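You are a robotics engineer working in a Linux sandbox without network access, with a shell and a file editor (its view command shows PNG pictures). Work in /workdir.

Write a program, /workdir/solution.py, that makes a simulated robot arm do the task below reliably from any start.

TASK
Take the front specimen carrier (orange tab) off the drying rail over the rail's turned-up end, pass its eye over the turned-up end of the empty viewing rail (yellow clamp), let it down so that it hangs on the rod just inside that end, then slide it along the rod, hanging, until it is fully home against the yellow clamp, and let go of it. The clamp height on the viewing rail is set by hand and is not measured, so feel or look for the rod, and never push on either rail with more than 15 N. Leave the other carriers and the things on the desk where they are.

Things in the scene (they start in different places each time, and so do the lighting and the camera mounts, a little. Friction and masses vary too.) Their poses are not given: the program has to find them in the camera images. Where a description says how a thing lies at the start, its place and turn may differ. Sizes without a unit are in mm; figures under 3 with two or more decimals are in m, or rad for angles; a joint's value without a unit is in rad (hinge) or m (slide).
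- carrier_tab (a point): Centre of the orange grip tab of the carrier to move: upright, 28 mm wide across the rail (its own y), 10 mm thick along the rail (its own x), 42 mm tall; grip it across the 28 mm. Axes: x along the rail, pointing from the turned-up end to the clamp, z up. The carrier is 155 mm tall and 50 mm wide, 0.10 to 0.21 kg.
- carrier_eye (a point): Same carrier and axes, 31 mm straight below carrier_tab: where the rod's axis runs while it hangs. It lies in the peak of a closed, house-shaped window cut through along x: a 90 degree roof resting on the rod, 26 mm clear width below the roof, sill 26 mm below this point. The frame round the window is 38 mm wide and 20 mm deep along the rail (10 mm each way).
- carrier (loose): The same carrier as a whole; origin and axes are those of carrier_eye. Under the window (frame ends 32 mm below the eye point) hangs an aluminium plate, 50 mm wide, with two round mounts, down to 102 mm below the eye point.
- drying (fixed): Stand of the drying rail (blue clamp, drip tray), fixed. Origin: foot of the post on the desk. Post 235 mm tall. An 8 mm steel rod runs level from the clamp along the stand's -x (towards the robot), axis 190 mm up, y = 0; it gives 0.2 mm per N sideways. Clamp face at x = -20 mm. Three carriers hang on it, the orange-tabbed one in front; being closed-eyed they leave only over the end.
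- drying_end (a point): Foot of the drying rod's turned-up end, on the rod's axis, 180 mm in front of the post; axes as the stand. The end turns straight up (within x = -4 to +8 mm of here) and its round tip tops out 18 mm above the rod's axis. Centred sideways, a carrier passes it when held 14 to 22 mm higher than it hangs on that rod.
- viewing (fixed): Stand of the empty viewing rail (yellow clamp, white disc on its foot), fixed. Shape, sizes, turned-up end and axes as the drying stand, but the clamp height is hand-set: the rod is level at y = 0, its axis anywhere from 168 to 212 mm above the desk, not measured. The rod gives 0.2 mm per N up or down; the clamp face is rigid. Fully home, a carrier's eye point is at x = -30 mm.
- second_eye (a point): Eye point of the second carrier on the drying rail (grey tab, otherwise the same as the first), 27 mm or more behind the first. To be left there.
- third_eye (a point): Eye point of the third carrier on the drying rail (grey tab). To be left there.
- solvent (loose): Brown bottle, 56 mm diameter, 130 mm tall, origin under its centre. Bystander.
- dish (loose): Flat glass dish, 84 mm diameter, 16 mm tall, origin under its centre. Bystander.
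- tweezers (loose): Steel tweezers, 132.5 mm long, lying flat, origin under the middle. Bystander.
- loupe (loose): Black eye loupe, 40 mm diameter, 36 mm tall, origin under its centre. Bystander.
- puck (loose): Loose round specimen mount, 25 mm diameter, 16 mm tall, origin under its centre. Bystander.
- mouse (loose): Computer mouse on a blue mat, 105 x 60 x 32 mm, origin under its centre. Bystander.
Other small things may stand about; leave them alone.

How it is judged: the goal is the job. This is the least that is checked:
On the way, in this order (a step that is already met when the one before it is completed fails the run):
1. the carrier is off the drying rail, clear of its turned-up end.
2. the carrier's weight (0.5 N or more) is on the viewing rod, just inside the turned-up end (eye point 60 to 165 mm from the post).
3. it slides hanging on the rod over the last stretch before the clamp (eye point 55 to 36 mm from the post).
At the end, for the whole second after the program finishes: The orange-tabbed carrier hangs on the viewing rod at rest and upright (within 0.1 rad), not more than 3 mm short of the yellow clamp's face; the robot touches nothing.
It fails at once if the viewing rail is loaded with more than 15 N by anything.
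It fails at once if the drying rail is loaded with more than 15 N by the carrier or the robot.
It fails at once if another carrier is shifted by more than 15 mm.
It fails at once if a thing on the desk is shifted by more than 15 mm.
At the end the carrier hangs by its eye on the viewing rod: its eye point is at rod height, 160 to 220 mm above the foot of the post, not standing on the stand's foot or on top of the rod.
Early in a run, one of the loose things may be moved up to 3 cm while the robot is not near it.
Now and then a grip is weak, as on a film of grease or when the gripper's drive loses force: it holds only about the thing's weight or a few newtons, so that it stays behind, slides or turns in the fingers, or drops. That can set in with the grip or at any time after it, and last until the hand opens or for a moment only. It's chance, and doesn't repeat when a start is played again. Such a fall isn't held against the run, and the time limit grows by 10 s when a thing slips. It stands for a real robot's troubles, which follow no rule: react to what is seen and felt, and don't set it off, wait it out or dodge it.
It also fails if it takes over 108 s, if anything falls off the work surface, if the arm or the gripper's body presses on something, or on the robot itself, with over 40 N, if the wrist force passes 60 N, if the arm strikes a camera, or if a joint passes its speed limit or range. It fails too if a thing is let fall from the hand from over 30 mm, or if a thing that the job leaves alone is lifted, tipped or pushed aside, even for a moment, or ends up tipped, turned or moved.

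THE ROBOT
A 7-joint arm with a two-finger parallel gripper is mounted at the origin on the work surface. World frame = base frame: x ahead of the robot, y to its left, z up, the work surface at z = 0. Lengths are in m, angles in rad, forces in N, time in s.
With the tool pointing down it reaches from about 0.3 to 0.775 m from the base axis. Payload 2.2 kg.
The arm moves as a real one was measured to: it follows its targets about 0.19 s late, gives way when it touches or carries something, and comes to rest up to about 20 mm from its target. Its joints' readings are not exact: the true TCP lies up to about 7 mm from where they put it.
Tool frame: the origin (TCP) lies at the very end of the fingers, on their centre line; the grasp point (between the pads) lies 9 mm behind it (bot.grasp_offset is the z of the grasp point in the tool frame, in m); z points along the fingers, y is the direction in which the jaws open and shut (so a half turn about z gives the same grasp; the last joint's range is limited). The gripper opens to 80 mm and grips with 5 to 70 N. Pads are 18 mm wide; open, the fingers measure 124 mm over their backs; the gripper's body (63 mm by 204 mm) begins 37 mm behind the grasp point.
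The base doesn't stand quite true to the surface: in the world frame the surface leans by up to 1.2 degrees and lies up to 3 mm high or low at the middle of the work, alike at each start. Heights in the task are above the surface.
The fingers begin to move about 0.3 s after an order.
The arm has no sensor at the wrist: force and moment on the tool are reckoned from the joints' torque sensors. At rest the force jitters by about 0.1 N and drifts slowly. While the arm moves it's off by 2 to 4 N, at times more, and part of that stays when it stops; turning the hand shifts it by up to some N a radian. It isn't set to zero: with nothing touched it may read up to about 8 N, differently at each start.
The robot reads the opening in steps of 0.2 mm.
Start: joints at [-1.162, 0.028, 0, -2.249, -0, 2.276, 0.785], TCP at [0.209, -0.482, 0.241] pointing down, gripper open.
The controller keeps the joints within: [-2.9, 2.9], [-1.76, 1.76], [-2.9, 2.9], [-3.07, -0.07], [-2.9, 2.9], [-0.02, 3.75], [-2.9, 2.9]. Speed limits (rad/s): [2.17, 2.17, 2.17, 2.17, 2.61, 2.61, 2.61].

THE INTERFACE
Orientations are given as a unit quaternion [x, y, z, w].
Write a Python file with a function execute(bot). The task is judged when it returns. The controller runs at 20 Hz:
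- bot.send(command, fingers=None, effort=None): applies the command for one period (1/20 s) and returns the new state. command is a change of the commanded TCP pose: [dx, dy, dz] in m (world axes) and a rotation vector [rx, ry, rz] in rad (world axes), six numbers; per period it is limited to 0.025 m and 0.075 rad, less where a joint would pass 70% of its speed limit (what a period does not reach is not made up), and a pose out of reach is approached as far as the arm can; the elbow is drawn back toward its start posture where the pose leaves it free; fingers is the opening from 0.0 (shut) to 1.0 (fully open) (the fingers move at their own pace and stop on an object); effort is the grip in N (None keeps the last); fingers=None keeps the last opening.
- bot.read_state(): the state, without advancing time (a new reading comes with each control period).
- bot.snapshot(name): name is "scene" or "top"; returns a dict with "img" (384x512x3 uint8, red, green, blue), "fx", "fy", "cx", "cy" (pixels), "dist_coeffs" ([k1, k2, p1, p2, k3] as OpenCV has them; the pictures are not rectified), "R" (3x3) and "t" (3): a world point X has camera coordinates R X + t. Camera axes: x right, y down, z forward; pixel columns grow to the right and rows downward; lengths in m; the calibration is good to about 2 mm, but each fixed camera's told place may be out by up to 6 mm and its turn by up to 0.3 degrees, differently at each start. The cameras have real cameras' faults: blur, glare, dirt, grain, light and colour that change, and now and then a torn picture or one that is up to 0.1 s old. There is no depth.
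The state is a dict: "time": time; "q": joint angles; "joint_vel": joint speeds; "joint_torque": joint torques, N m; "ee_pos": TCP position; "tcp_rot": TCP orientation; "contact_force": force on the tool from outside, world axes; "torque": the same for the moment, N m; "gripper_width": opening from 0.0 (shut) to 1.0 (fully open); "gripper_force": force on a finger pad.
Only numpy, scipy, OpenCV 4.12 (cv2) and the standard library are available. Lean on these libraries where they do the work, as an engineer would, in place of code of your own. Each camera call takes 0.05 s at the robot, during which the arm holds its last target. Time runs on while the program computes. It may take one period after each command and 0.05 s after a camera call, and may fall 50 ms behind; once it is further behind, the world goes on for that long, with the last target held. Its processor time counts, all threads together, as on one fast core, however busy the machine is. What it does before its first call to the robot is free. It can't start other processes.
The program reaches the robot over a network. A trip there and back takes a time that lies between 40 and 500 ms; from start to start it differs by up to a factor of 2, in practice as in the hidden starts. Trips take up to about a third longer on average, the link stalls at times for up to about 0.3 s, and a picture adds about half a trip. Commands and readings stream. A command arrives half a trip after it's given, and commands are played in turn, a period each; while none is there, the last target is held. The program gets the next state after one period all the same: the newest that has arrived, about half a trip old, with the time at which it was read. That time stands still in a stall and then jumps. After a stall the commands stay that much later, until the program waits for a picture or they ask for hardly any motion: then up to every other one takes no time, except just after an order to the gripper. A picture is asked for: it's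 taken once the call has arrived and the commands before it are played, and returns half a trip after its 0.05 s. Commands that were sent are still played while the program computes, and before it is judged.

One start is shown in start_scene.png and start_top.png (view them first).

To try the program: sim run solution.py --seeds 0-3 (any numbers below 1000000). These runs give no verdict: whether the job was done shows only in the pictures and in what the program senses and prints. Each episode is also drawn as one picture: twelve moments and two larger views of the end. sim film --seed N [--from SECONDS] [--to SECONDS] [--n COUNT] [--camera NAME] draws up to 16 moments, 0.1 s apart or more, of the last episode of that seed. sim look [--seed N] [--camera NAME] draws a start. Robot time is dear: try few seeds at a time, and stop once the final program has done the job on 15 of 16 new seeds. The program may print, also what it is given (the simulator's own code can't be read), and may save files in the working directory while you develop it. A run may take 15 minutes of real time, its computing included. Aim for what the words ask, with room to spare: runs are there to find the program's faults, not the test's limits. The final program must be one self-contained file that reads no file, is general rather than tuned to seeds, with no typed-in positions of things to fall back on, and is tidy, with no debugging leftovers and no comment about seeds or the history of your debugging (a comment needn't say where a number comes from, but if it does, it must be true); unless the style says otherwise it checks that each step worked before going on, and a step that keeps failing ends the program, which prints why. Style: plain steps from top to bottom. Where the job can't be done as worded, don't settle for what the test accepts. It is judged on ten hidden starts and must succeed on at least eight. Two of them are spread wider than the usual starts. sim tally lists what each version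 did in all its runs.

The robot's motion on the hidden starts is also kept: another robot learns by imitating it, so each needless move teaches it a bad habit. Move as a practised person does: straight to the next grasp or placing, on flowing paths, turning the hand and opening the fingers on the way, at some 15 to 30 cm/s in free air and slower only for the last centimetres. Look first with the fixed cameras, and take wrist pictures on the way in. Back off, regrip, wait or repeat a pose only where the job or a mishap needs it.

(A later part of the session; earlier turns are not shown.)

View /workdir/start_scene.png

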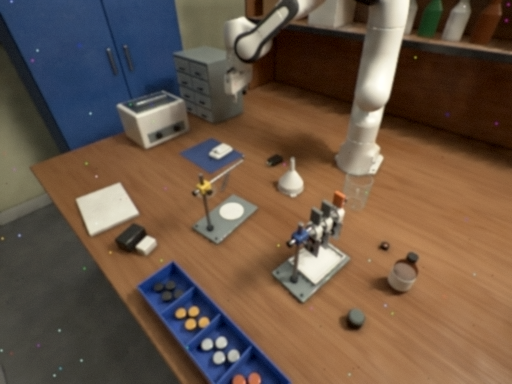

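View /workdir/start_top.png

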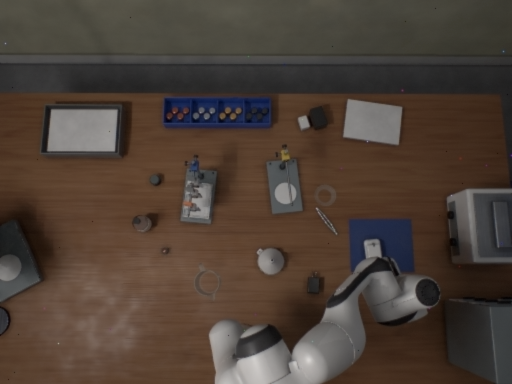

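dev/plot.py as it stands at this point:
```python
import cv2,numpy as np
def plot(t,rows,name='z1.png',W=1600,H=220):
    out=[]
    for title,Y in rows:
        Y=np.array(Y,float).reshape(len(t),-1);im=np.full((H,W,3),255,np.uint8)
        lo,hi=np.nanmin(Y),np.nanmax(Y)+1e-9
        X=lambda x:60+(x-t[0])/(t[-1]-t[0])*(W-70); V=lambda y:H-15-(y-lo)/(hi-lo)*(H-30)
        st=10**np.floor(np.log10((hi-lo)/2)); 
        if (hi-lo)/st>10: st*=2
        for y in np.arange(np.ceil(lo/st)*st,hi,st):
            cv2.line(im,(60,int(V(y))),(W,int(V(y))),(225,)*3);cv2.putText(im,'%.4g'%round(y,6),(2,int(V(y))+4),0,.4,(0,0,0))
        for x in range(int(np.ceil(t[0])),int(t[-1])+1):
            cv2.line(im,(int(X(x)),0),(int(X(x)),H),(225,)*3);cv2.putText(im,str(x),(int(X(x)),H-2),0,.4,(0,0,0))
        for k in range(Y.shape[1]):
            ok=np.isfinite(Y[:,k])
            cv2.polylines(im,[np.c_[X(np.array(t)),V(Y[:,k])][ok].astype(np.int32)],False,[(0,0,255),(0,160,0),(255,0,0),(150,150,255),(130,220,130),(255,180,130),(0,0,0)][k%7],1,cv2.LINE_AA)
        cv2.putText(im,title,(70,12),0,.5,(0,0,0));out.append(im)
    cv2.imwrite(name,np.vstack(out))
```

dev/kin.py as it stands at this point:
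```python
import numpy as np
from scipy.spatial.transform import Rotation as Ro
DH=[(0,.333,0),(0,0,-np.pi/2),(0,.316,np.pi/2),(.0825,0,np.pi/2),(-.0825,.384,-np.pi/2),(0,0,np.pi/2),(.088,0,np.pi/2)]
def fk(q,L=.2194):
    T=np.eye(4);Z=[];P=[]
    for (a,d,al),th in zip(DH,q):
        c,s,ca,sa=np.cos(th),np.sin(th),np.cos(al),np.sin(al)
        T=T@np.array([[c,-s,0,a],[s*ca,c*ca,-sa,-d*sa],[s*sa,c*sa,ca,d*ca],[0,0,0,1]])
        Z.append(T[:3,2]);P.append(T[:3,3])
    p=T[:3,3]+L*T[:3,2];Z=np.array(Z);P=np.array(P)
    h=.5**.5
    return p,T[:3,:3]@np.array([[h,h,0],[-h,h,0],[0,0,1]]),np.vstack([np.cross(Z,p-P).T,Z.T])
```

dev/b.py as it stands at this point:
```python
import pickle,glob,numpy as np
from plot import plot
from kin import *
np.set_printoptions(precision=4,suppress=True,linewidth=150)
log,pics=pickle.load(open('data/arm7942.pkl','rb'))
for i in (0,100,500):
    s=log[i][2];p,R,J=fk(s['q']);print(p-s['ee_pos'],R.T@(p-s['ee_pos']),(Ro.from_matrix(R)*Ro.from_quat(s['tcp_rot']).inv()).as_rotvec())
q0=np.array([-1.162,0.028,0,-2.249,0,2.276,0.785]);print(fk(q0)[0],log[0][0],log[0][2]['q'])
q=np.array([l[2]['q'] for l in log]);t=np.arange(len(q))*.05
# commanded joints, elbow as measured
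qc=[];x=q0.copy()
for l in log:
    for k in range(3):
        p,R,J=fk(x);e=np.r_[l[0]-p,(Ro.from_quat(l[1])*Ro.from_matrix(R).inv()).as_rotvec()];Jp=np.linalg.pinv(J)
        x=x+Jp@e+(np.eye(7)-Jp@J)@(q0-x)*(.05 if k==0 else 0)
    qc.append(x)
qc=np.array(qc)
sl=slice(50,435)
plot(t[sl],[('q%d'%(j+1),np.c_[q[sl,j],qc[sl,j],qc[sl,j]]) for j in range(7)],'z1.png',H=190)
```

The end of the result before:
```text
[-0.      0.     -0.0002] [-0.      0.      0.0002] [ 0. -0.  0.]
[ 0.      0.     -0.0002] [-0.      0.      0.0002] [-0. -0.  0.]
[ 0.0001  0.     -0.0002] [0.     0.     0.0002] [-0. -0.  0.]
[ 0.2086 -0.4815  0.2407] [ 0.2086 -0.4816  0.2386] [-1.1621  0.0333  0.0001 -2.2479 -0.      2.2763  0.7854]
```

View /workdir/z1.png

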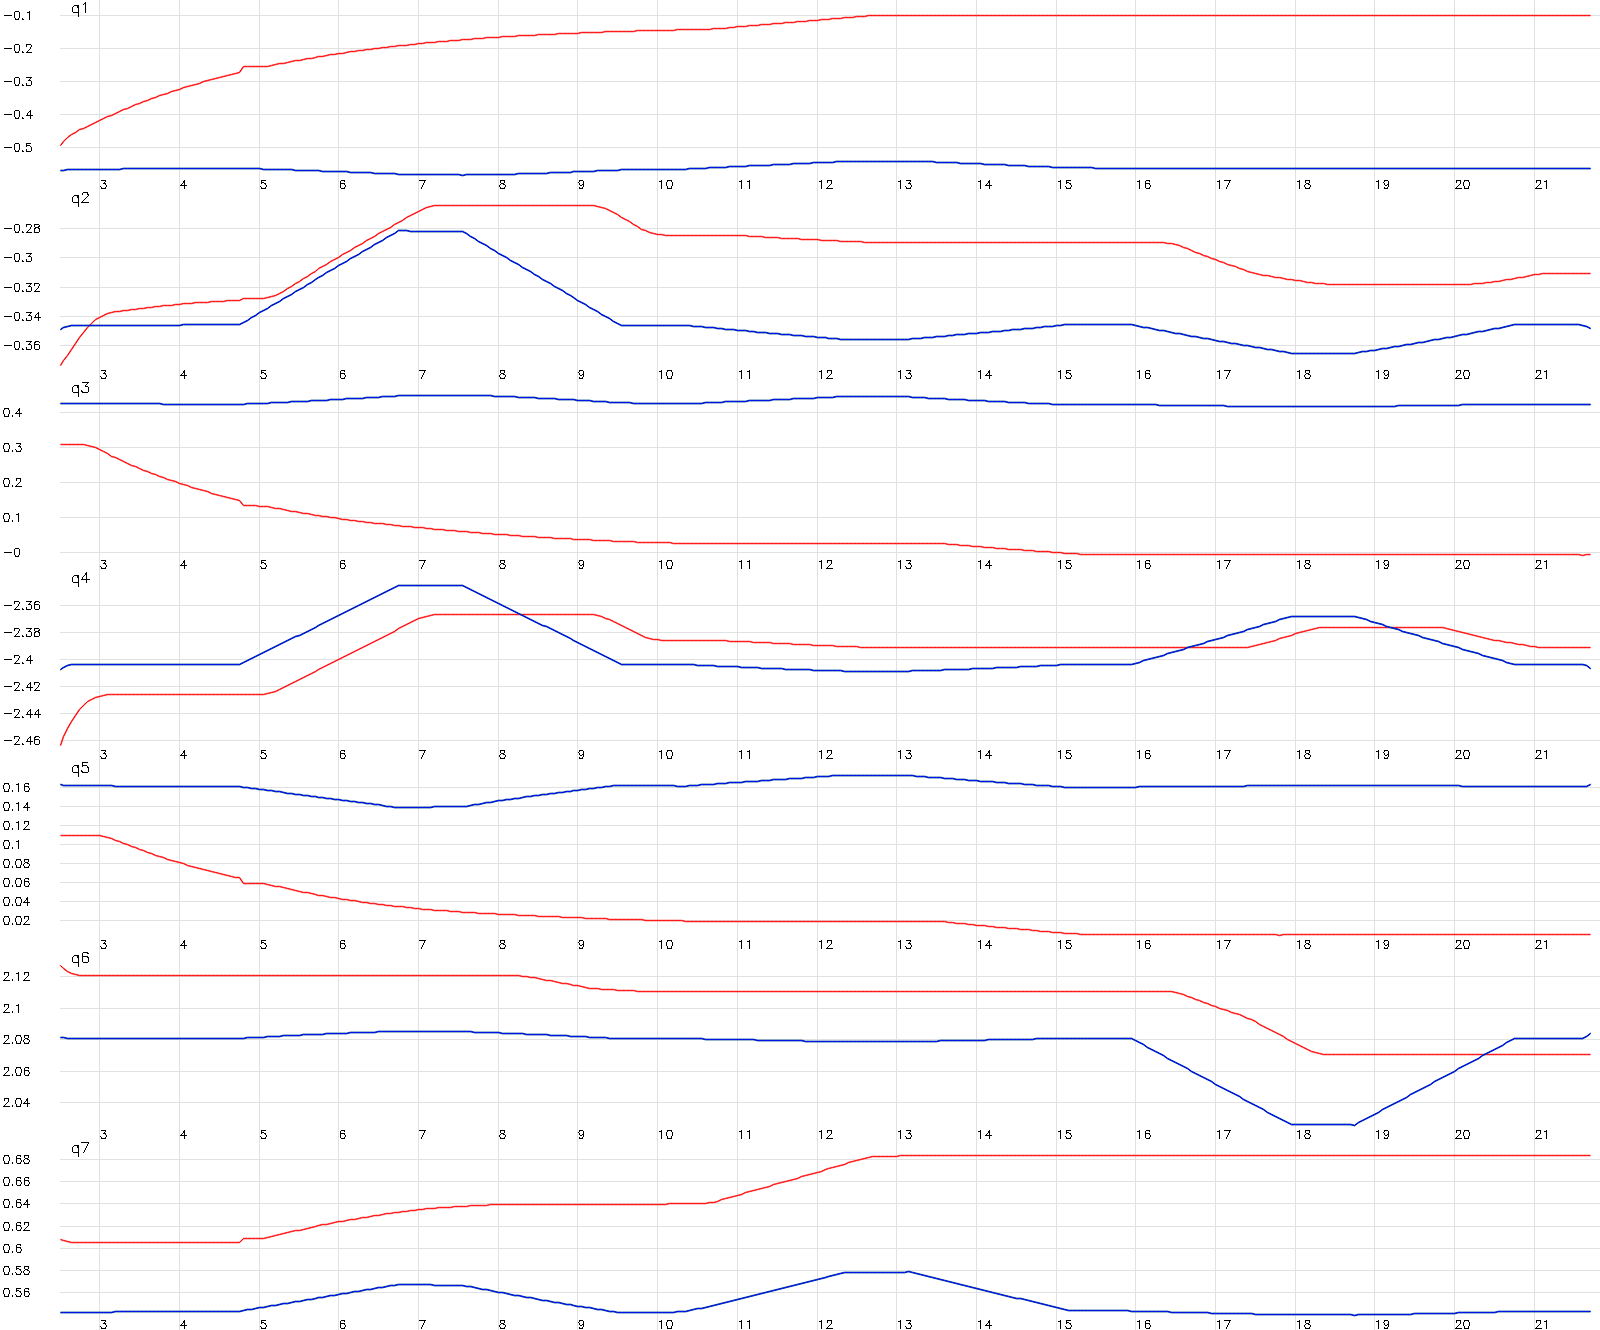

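```bash
cd /workdir; sed -i 's/L=.2194/L=.2192/' dev/kin.py; cat > dev/b.py <<'E'
import pickle,glob,numpy as np
from plot import plot
from kin import *
from scipy.optimize import least_squares
np.set_printoptions(precision=4,suppress=True,linewidth=150)
log,pics=pickle.load(open('data/arm7942.pkl','rb'))
q0=np.array([-1.162,0.028,0,-2.249,0,2.276,0.785])
q=np.array([l[2]['q'] for l in log]);t=np.array([l[2]['time'] for l in log]);tq=t.copy()
tc=np.arange(len(t))*.05; off=t-tc; off=np.maximum.accumulate(off); tc=tc+off
def cmd(k,dz):
    qc=[];x=q0.copy()
    for l in log:
        for i in range(3):
            p,R,J=fk(x);e=np.r_[l[0]+[0,0,dz]-p,(Ro.from_quat(l[1])*Ro.from_matrix(R).inv()).as_rotvec()];Jp=np.linalg.pinv(J)
            x=x+Jp@e+(np.eye(7)-Jp@J)[:,2]*(-x[2])*(k if i==0 else 0)
        qc.append(x)
    return np.array(qc)
for k in (.05,):
  qc=cmd(k,0)
  ts=np.arange(0,t[-1],.01)
  def sim(j,P):
    w,b,tau,d=P;c=np.interp(ts-d,tc,qc[:,j]);x=q[0,j];o=[]
    for v in c:
        e=v+b-x; x+=(e-max(-w,min(w,e)))*.01/tau;o.append(x)
    return np.interp(tq,ts,o)
  rows=[]
  for j in range(7):
    r=least_squares(lambda P:sim(j,P)-q[:,j],[.01,0,.15,.15],loss='soft_l1',f_scale=.002);print(k,j+1,r.x,np.median(abs(r.fun)),r.fun.std())
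    rows.append(('q%d'%(j+1),np.clip(np.c_[q[:,j]-qc[:,j],r.fun,sim(j,r.x)-qc[:,j]],-.05,.05)))
plot(t,rows,'z1.png',H=190)
E
python3 dev/b.py
```

View /workdir/z1.png

```text
0.05 1 [0.0215 0.0044 0.1194 0.1483] 0.003249577480196851 0.009477533481832329
0.05 2 [0.0183 0.0069 0.0384 0.36  ] 0.003555393647154832 0.005032526140226609
0.05 3 [0.0049 0.0105 0.1256 0.1984] 0.005174619790337641 0.01389050058371524
0.05 4 [0.0208 0.0012 0.0856 0.2932] 0.0010245111608471191 0.005006227791361773
0.05 5 [-0.0069  0.0149  1.3603  0.4867] 0.004204103638314622 0.01881923278552363
0.05 6 [0.0291 0.0008 0.0708 0.2273] 0.002628235228516962 0.00479236638712427
0.05 7 [ 0.0233 -0.0052  0.3622  0.0393] 0.0009119031118546284 0.028595147599226548
```

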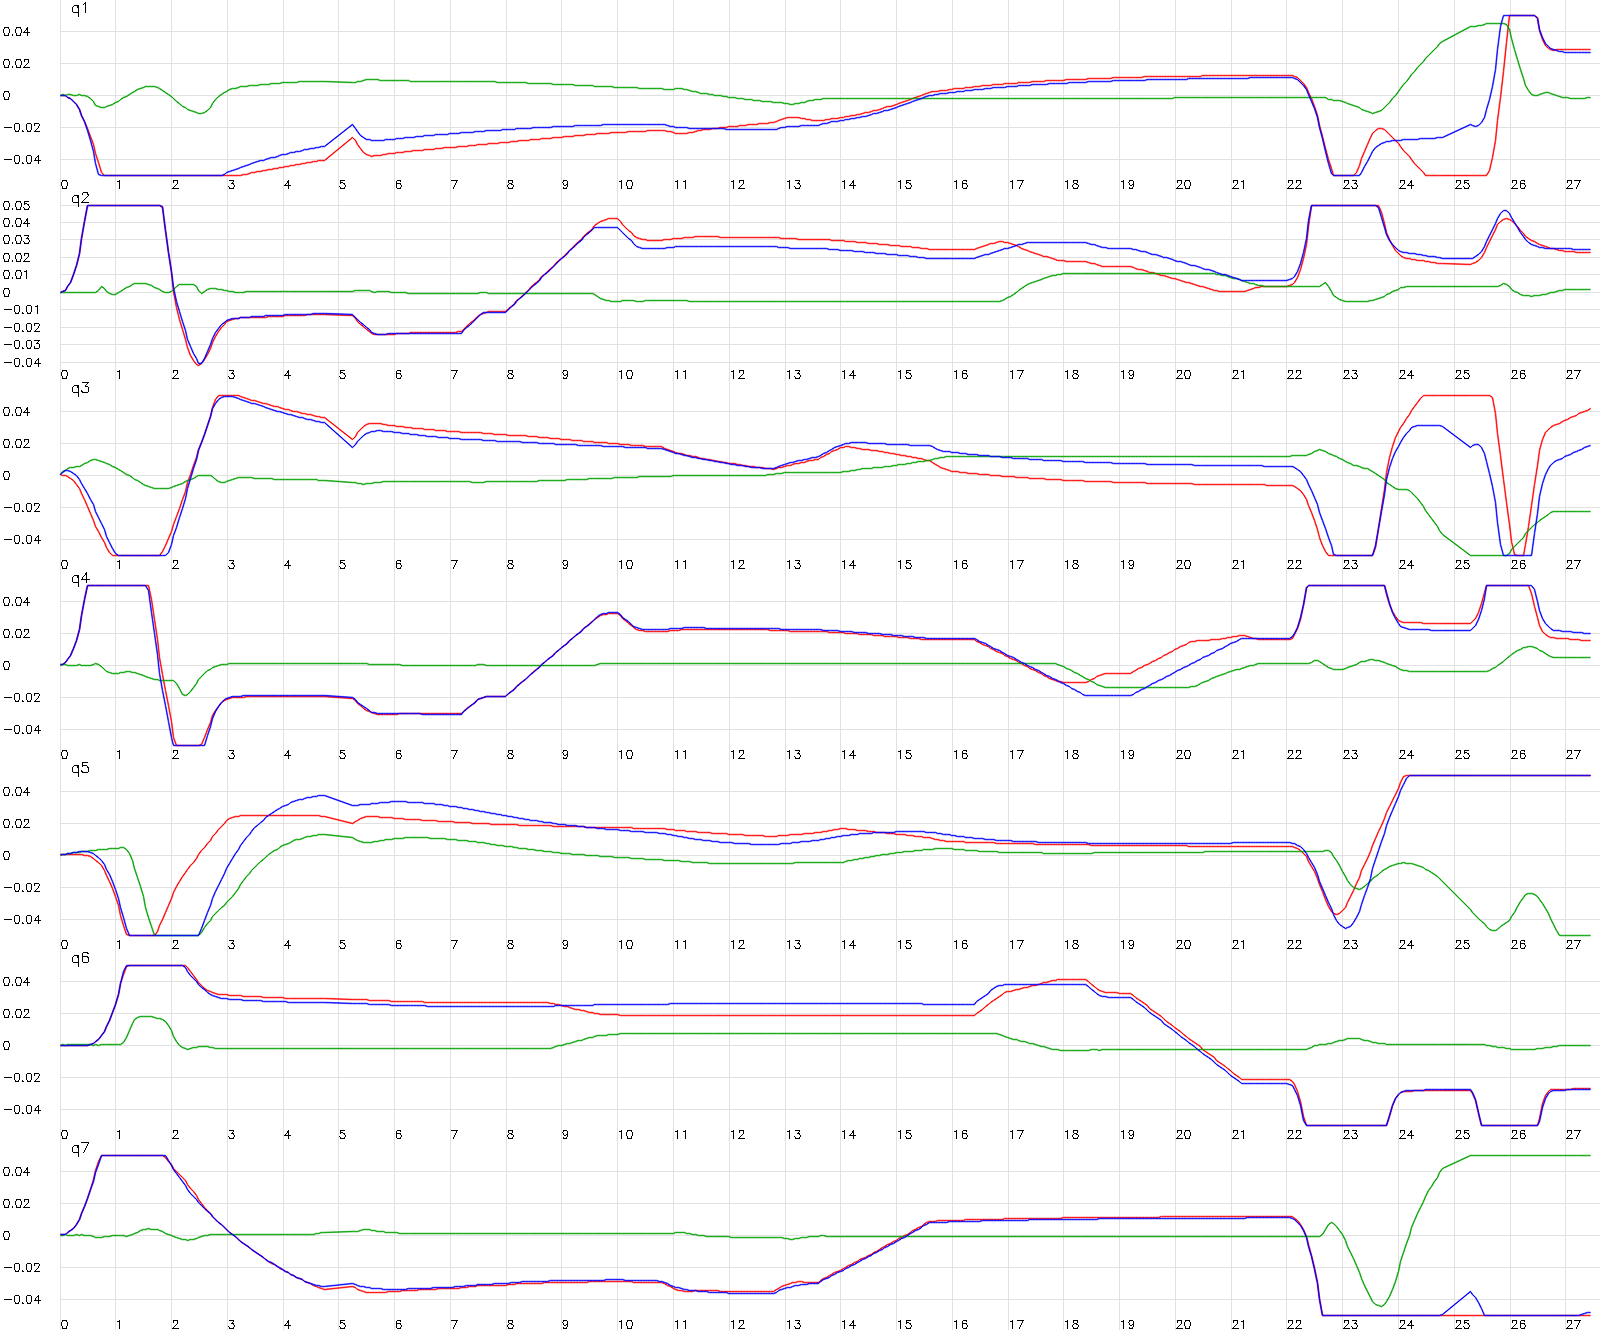

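```bash
cd /workdir; which gcc cc g++ clang; cat > dev/c.py <<'E'
import pickle,glob,numpy as np,sys
from plot import plot
from kin import *
from scipy.optimize import least_squares
np.set_printoptions(precision=4,suppress=True,linewidth=150)
q0=np.array([-1.162,0.028,0,-2.249,0,2.276,0.785])
log,pics=pickle.load(open('data/arm7942.pkl','rb'));log=log[:470]
q=np.array([l[2]['q'] for l in log]);t=np.array([l[2]['time'] for l in log])
tc=np.arange(len(t))*.05; off=np.maximum.accumulate(t-tc); tc=tc+off
def cmd(k,dz):
    qc=[];x=q0.copy()
    for l in log:
        for i in range(3):
            p,R,J=fk(x);e=np.r_[l[0]+[0,0,dz]-p,(Ro.from_quat(l[1])*Ro.from_matrix(R).inv()).as_rotvec()];Jp=np.linalg.pinv(J)
            x=x+Jp@e+(np.eye(7)-Jp@J)[:,2]*(-x[2])*(k if i==0 else 0)
        qc.append(x)
    return np.array(qc)
qa=cmd(.05,0);dk=(cmd(.052,0)-qa)/.002;dz=(cmd(.05,.002)-qa)/.002
h=.025;ts=np.arange(0,t[-1],h)
I=lambda T,tt,A:np.array([np.interp(T,tt,a) for a in A.T]).T
Js=np.array([fk(x,.107)[2] for x in I(ts,t,q)]); Jt=np.array([fk(x)[2] for x in I(ts,t,q)]);Jq=np.array([fk(x)[2] for x in q])
MODE=sys.argv[1]
JJ=Js if MODE=='f' else Jt
M=np.array([1.2,1.5,1,1,.15,.15,.1])
def sim(P):
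    n=len(P);Kq=P[:,:7];Kx=np.c_[P[:,[7]*3],P[:,[8]*3]];Dq=P[:,9:16];Dx=np.c_[P[:,[16]*3],P[:,[17]*3]];f=P[:,18:25];b=P[:,25:32]
    C=np.array([I(ts-p[32],tc,qa+dk*(p[33]-.05)+dz*p[34]) for p in P])
    x=np.tile(q[0],(n,1));v=np.zeros((n,7));o=[];E=np.eye(7)
    for i in range(len(ts)):
        J=JJ[i];K=np.einsum('ai,na,aj->nij',J,Kx,J)+Kq[:,:,None]*E;D=np.einsum('ai,na,aj->nij',J,Dx,J)+Dq[:,:,None]*E
        m=M*P[:,35:36]
        A=D+K*h+m[:,:,None]*E/h;r=np.einsum('nij,nj->ni',K,C[:,i]-x)+b+m*v/h
        for it in range(5):
            for j in range(7):
                u=r[:,j]-(A[:,j]*v).sum(1)+A[:,j,j]*v[:,j];v[:,j]=(u-np.clip(u,-f[:,j],f[:,j]))/A[:,j,j]
        x=x+v*h;o.append(x)
    o=np.array(o);return np.array([I(t,ts+h,o[:,k]) for k in range(n)])
P0=np.r_[40,30,50,25,35,25,10,400,15,4,6,5,5,3,2,1,37,2,1,1,.8,1,.5,.6,.4,np.zeros(7),.15,.05,0,1]
S=np.r_[P0[:25]*.5,np.ones(7)*.3,.1,.01,.002,.5];S[1]=.1
def res(P):
    d=sim(P)-q;c=np.einsum('tij,ntj->nti',Jq[:,:3],d)
    return np.c_[d.reshape(len(P),-1)/.002,c.reshape(len(P),-1)/.0005,(P-P0)/S*3]
def jac(p):
    r=res(np.vstack([p,p+np.diag(S*.01)]));return ((r[1:]-r[0])/(S*.01)[:,None]).T
r=least_squares(lambda p:res(p[None])[0],P0,jac,x_scale=S,loss='soft_l1',max_nfev=25)
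p=r.x;print(MODE,r.cost);print('Kq',p[:7],'Kx',p[7:9],'\nDq',p[9:16],p[16:18],'\nf',p[18:25],'\nb',p[25:32],p[32:])
d=sim(p[None])[0]-q
plot(t,[('q',d),('x',np.einsum('tij,tj->ti',Jq[:,:3],d)*1e3)],'z%s.png'%MODE,H=300)
E
export OMP_NUM_THREADS=1; python3 dev/c.py f & python3 dev/c.py t; wait
```

View /workdir/zf.png

```text
f 655.592032448408
Kq [41.1566 30.     39.2436 21.9742 29.6524 23.5897 18.0114] Kx [379.7713  14.0228] 
Dq [3.0693 6.0922 1.3906 4.3328 1.3561 1.1598 0.8983] [17.2325  1.2507] 
f [0.7987 0.9618 0.781  0.8854 0.611  0.7992 0.6901] 
b [ 0.0697 -0.2782 -0.1988  1.0797 -0.1523 -0.023  -0.0528] [ 0.1995  0.0478 -0.0043  0.3986]
t 998.2613890120135
Kq [27.9941 30.0016 22.1803 12.9989 25.3096 26.7528  9.5934] Kx [214.5765   6.6695] 
Dq [2.1723 5.2575 0.5601 2.1845 1.2768 1.6618 0.644 ] [13.4435  0.7088] 
f [0.5223 0.6924 0.4814 0.599  0.5486 0.8376 0.3412] 
b [ 0.1108 -0.1015 -0.084   0.7248 -0.1454 -0.0076 -0.0382] [ 0.1881  0.0473 -0.0036  0.3298]
which: no gcc in (/usr/local/sbin:/usr/local/bin:/usr/sbin:/usr/bin:/sbin:/bin)
which: no cc in (/usr/local/sbin:/usr/local/bin:/usr/sbin:/usr/bin:/sbin:/bin)
which: no g++ in (/usr/local/sbin:/usr/local/bin:/usr/sbin:/usr/bin:/sbin:/bin)
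which: no clang in (/usr/local/sbin:/usr/local/bin:/usr/sbin:/usr/bin:/sbin:/bin)
scipy/optimize/_lsq/least_squares.py:235: RuntimeWarning: overflow encountered in square
  z = (f / f_scale) ** 2
```

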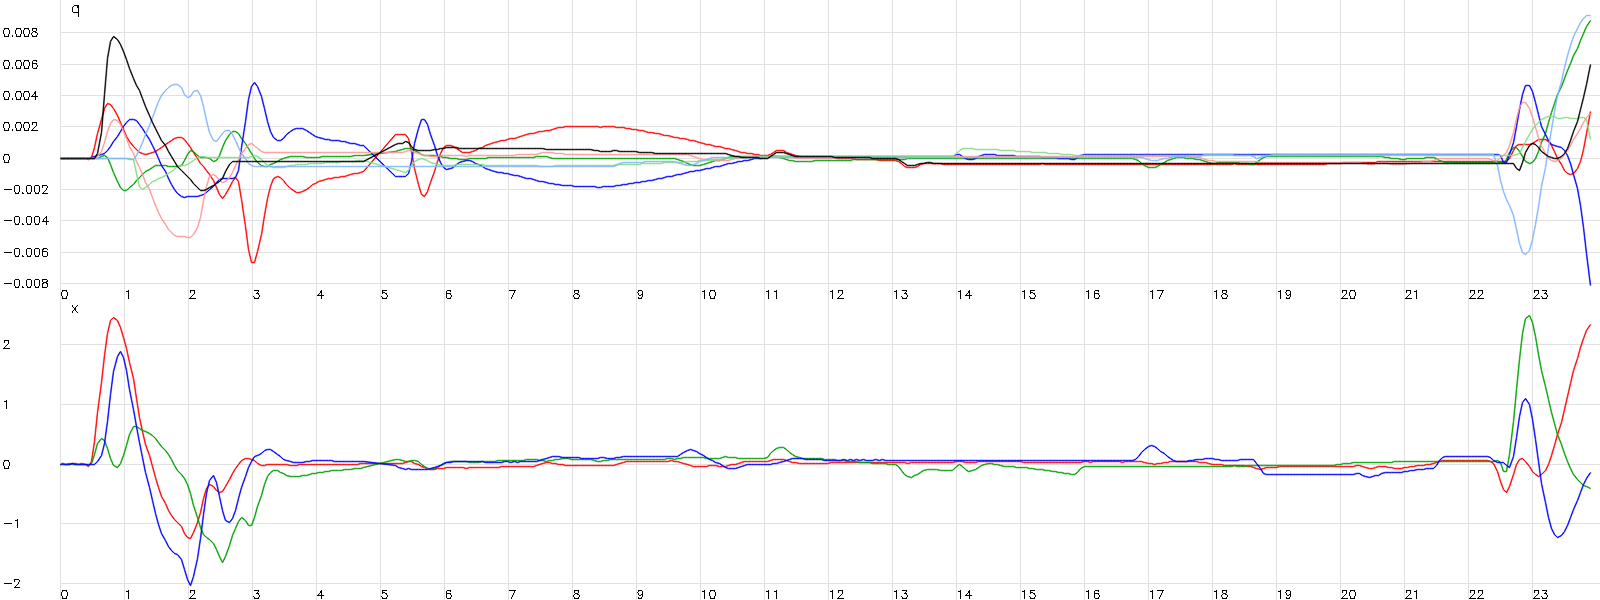

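```bash
cd /workdir; cat > dev/r.py <<'E'
import pickle,glob,cv2,numpy as np
np.set_printoptions(precision=2,suppress=True,linewidth=150)
def proj(s,P):
    c=P@s['R'].T+s['t'];return c[...,:2]/c[...,2:]*[s['fx'],s['fy']]+[s['cx'],s['cy']]
X,Y=np.meshgrid(np.arange(.3,.9,.004),np.arange(-.45,.45,.004),indexing='ij')
P=np.dstack([X,Y,0*X+.008]);T=[]
for f in sorted(glob.glob('data/cap*.pkl')):
    d=pickle.load(open(f,'rb'));row=[]
    for c in ('scene','top'):
        I=[s['img'].astype(np.float32) for s in d[c]]
        g=[i.mean(2) for i in I]
        print(f,c,np.array([i.mean() for i in I]),np.std(I[0]-I[1]).round(1),np.std(I[1]-I[2]).round(1),np.array([cv2.phaseCorrelate(g[0],x)[0] for x in g[1:]]).ravel())
        m=np.median(I,0);w=cv2.remap(m,proj(d[c][0],P).astype(np.float32),None,cv2.INTER_LINEAR)
        ch=(w[...,0]-w[...,2])/(w.sum(2)+20);ch=ch/np.median(ch)
        row+=[w[...,::-1],np.dstack([ch*150]*3)]
    T.append(np.hstack(row))
cv2.imwrite('z1.png',np.hstack([np.vstack(T[:6]),np.vstack(T[6:])]))
E
python3 dev/r.py
```

View /workdir/z1.png

View /workdir/pics/film_23_0.png

```text
data/cap00.pkl scene [103.55 103.56 103.46] 4.3 4.0 [0. 0. 0. 0.]
data/cap00.pkl top [127.39 128.07 124.14] 1.6 1.9 [ 0.   -0.01  0.   -0.  ]
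data/cap01.pkl scene [105.63 105.53 105.69] 3.2 3.2 [ 0.  0.  0. -0.]
data/cap01.pkl top [100.79  99.25  99.8 ] 7.5 5.9 [-0.   -0.01 -0.03 -0.01]
data/cap02.pkl scene [60.51 60.51 60.51] 2.3 2.3 [-0.01 -0.    0.   -0.  ]
data/cap02.pkl top [199.9  202.58 197.75] 20.9 21.5 [0.   0.04 0.01 0.03]
data/cap1429.pkl scene [87.79 87.45 87.8 ] 3.7 3.7 [ 0.    0.01  0.02 -0.  ]
data/cap1429.pkl top [143.97 141.47 147.27] 5.2 7.6 [ 0.    0.   -0.    0.01]
data/cap1433.pkl scene [107.25 107.3  107.34] 1.9 2.4 [-0.01  0.    0.    0.  ]
data/cap1433.pkl top [117.88 122.15 117.99] 2.1 2.1 [ 0. -0.  0. -0.]
data/cap1869.pkl scene [70.89 70.88 70.73] 2.1 2.6 [-0.01  0.01  0.01  0.01]
data/cap1869.pkl top [126.3  126.64 126.55] 4.8 4.9 [-0.    0.01 -0.01  0.  ]
data/cap3715.pkl scene [46.83 46.85 46.83] 2.7 2.6 [-0.01  0.01 -0.01 -0.01]
data/cap3715.pkl top [127.75 130.1  130.9 ] 1.4 1.3 [ 0.    0.    0.   -0.01]
data/cap5028.pkl scene [96.64 96.4  97.25] 15.9 15.9 [ 0.02 -0.02  0.02 -0.02]
data/cap5028.pkl top [102.3  102.77 107.96] 13.1 21.3 [-0.   -0.   -0.   -0.01]
data/cap6581.pkl scene [111.83 111.86 111.8 ] 2.0 2.1 [-0.01  0.    0.01 -0.  ]
data/cap6581.pkl top [107.65 107.85 107.69] 4.6 4.6 [-0.   -0.   -0.01 -0.01]
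data/cap7575.pkl scene [31.14 31.16 31.15] 2.7 2.7 [-0.   -0.01 -0.01  0.01]
data/cap7575.pkl top [128.13 129.2  125.27] 36.2 32.4 [0.03 0.   0.01 0.01]
data/cap8326.pkl scene [55.66 56.25 56.53] 6.8 6.8 [0.   0.01 0.   0.  ]
data/cap8326.pkl top [176.75 176.43 177.4 ] 1.5 1.6 [-0.01  0.   -0.01  0.01]
data/cap8392.pkl scene [101.57 101.46 101.51] 2.3 2.3 [ 0.01  0.   -0.02  0.02]
data/cap8392.pkl top [86.96 88.5  90.4 ] 0.8 0.9 [0.   0.01 0.01 0.  ]
[ WARN:0@0.893] global loadsave.cpp:1063 imwrite_ Unsupported depth image for selected encoder is fallbacked to CV_8U.
```

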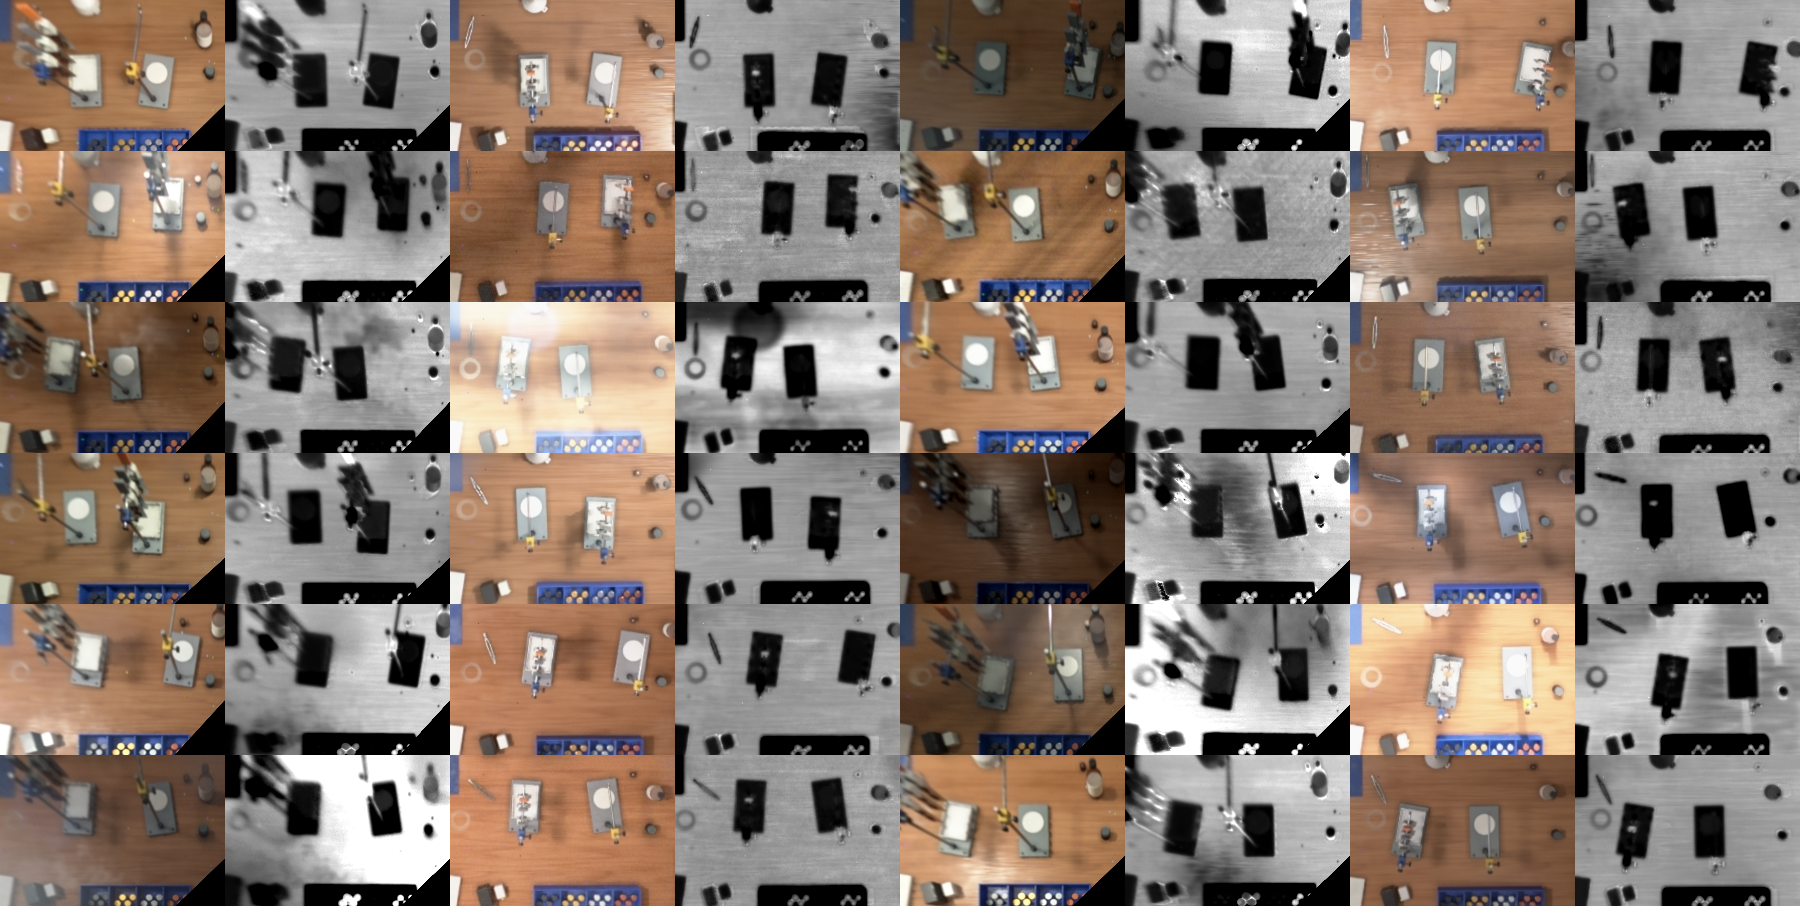

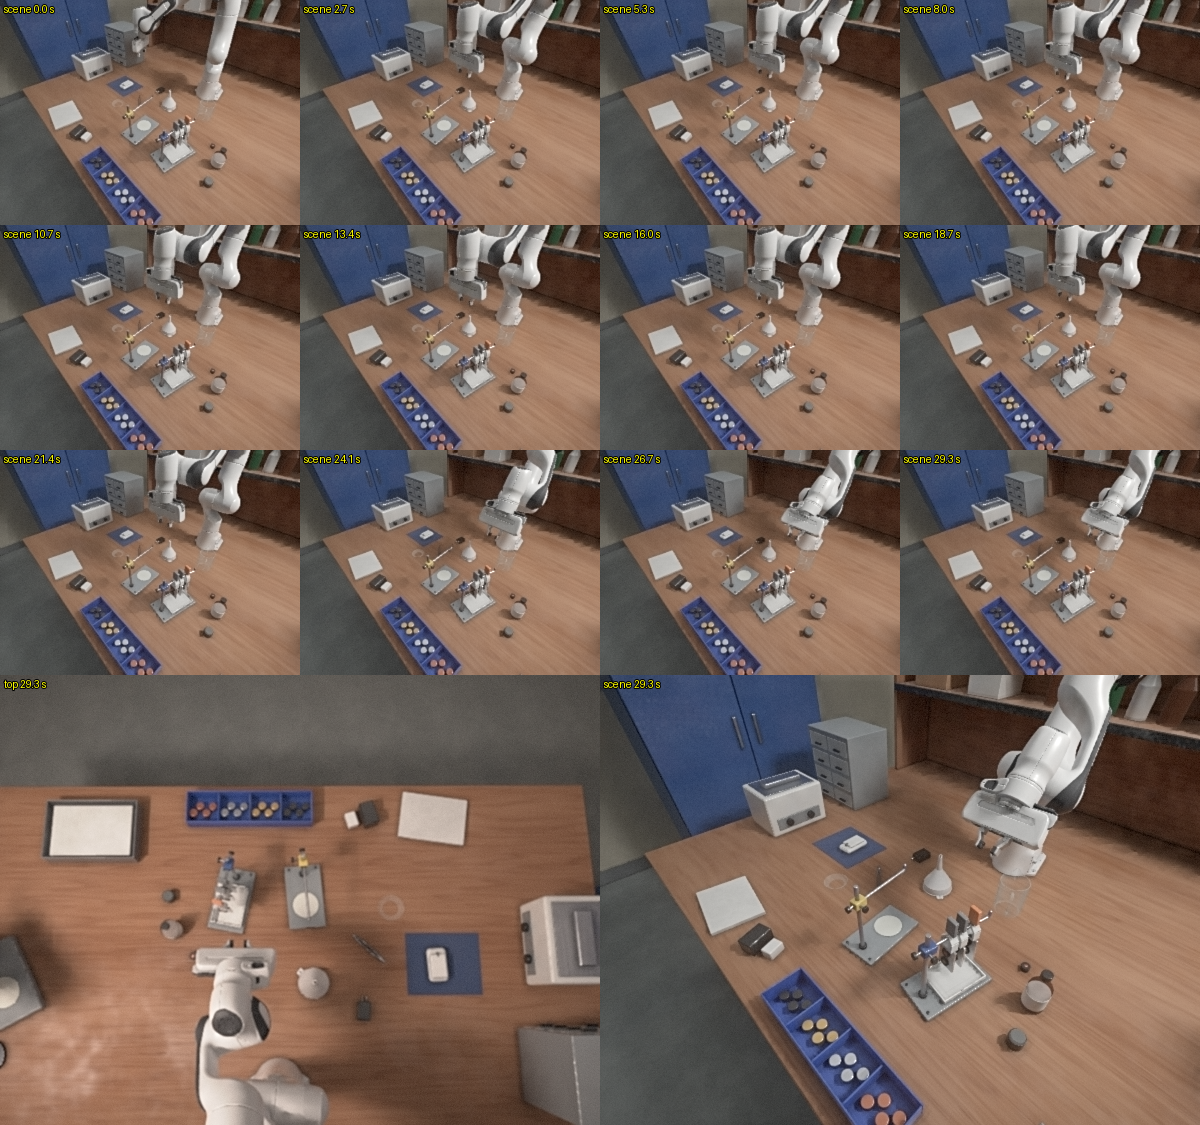

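```bash
cd /workdir; cat > dev/coarse.py <<'E'
import pickle,glob,cv2,numpy as np
np.set_printoptions(precision=3,suppress=True,linewidth=170)
def proj(s,P):
    c=P@s['R'].T+s['t'];return c[...,:2]/c[...,2:]*[s['fx'],s['fy']]+[s['cx'],s['cy']]
def samp(s,P): return cv2.remap(s['img'],proj(s,P).astype(np.float32),None,cv2.INTER_CUBIC)
def load():
    out=[]
    for f in sorted(glob.glob('data/cap*.pkl')):
        d=pickle.load(open(f,'rb'))
        out.append([dict(d[c][0],img=np.mean([s['img'] for s in d[c]],0).astype(np.float32)) for c in ('scene','top')])
    return out
def Rz(a): c,s=np.cos(a),np.sin(a);return np.array([[c,-s,0],[s,c,0],[0,0,1]])
def coarse(V):
    g=.004
    X,Y=np.meshgrid(np.arange(.25,.9,g),np.arange(-.5,.5,g),indexing='ij');P=np.dstack([X,Y,0*X+.008]);M=[]
    for s in V:
        w=samp(s,P);ch=(w[...,0]-w[...,2])/(w.sum(2)+20);M.append(np.clip(ch/np.median(ch),0,1))
    m=np.maximum(*M).astype(np.float32)
    u,v=np.meshgrid(*[np.arange(-34,35)*g]*2,indexing='ij');A=np.arange(-.6,.61,.03);S=[]
    for a in A:
        d=np.maximum(abs(u*np.cos(a)+v*np.sin(a))-.1,abs(-u*np.sin(a)+v*np.cos(a))-.06)
        k=np.clip(d/g,-1,1)*(abs(d)<.016);k=np.where(k>0,k/k[k>0].sum(),-k/k[k<0].sum())
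        S.append(cv2.filter2D(m,-1,k))
    S=np.array(S);o=[]
    for n in range(3):
        a,i,j=np.unravel_index(S.argmax(),S.shape);o.append([X[i,j]+.07*np.cos(A[a]),Y[i,j]+.07*np.sin(A[a]),A[a],S.max()])
        S[:,np.hypot(X-X[i,j],Y-Y[i,j])<.11]=-1
    def yel(p):
        P=np.array([[[p[0],p[1],z] for z in np.arange(.16,.23,.004)]]);w=[samp(s,P)[0] for s in V]
        return sum(((x[:,1]-x[:,2])/(x.sum(1)+20)) for x in w)[5:12].mean()
    return sorted(o[:2],key=yel),o[2]
if __name__=='__main__':
    D=load();rows=[]
    for V in D:
        (d,v),x=coarse(V);print(np.array(d),np.array(v),x[3])
        def view(s,p,plane):
            a,b=np.meshgrid(np.arange(-.2,.06,.001),np.arange(.26,.06,-.001))
            P=np.dstack([a,0*a,b])
            return samp(s,P@Rz(p[2]).T+[p[0],p[1],0])
        rows.append(np.hstack([view(V[0],d,0),view(V[0],v,0)]))
    cv2.imwrite('z1.png',np.hstack([np.vstack(rows[i:i+4]) for i in (0,4,8)])[...,::-1].clip(0,255).astype(np.uint8))
    big=[]
    for i,(x0,y0) in ((0,(180,140)),(8,(240,200)),(11,(180,130)),(3,(255,180))):
        big.append(cv2.resize(D[i][0]['img'][y0:y0+90,x0:x0+100],None,fx=9,fy=9,interpolation=cv2.INTER_LANCZOS4))
    cv2.imwrite('z2.png',np.vstack([np.hstack(big[:2]),np.hstack(big[2:])])[...,::-1].clip(0,255).astype(np.uint8))
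E
python3 dev/coarse.py
```

View /workdir/z1.png

View /workdir/z2.png

```text
[ 0.692 -0.11   0.03   0.657] [ 0.691  0.16  -0.12   0.654] 0.59871817
[0.568 0.216 0.    0.634] [ 0.6   -0.044 -0.06   0.698] 0.617919
[ 0.619 -0.208 -0.12   0.728] [0.648 0.054 0.09  0.781] 0.5492934
[ 0.66   0.14  -0.06   0.653] [ 0.616 -0.124  0.06   0.755] 0.53060865
[ 0.591 -0.106 -0.15   0.688] [ 0.587  0.263 -0.18   0.662] 0.56020945
[ 0.58  -0.154 -0.03   0.588] [ 0.432 -0.476  0.     0.56 ] 0.47662082
[ 0.647  0.267 -0.18   0.75 ] [ 0.64  -0.096 -0.06   0.814] 0.5872132
[ 0.611 -0.214  0.15   0.602] [0.616 0.054 0.09  0.751] 0.45205602
[0.615 0.124 0.12  0.72 ] [ 0.616 -0.14  -0.06   0.817] 0.54499227
[ 0.432 -0.472  0.     0.589] [0.594 0.211 0.21  0.705] 0.57328266
[ 0.679 -0.082 -0.15   0.702] [0.644 0.222 0.03  0.678] 0.62417215
[ 0.667 -0.225 -0.18   0.649] [0.672 0.084 0.    0.787] 0.4103299
```

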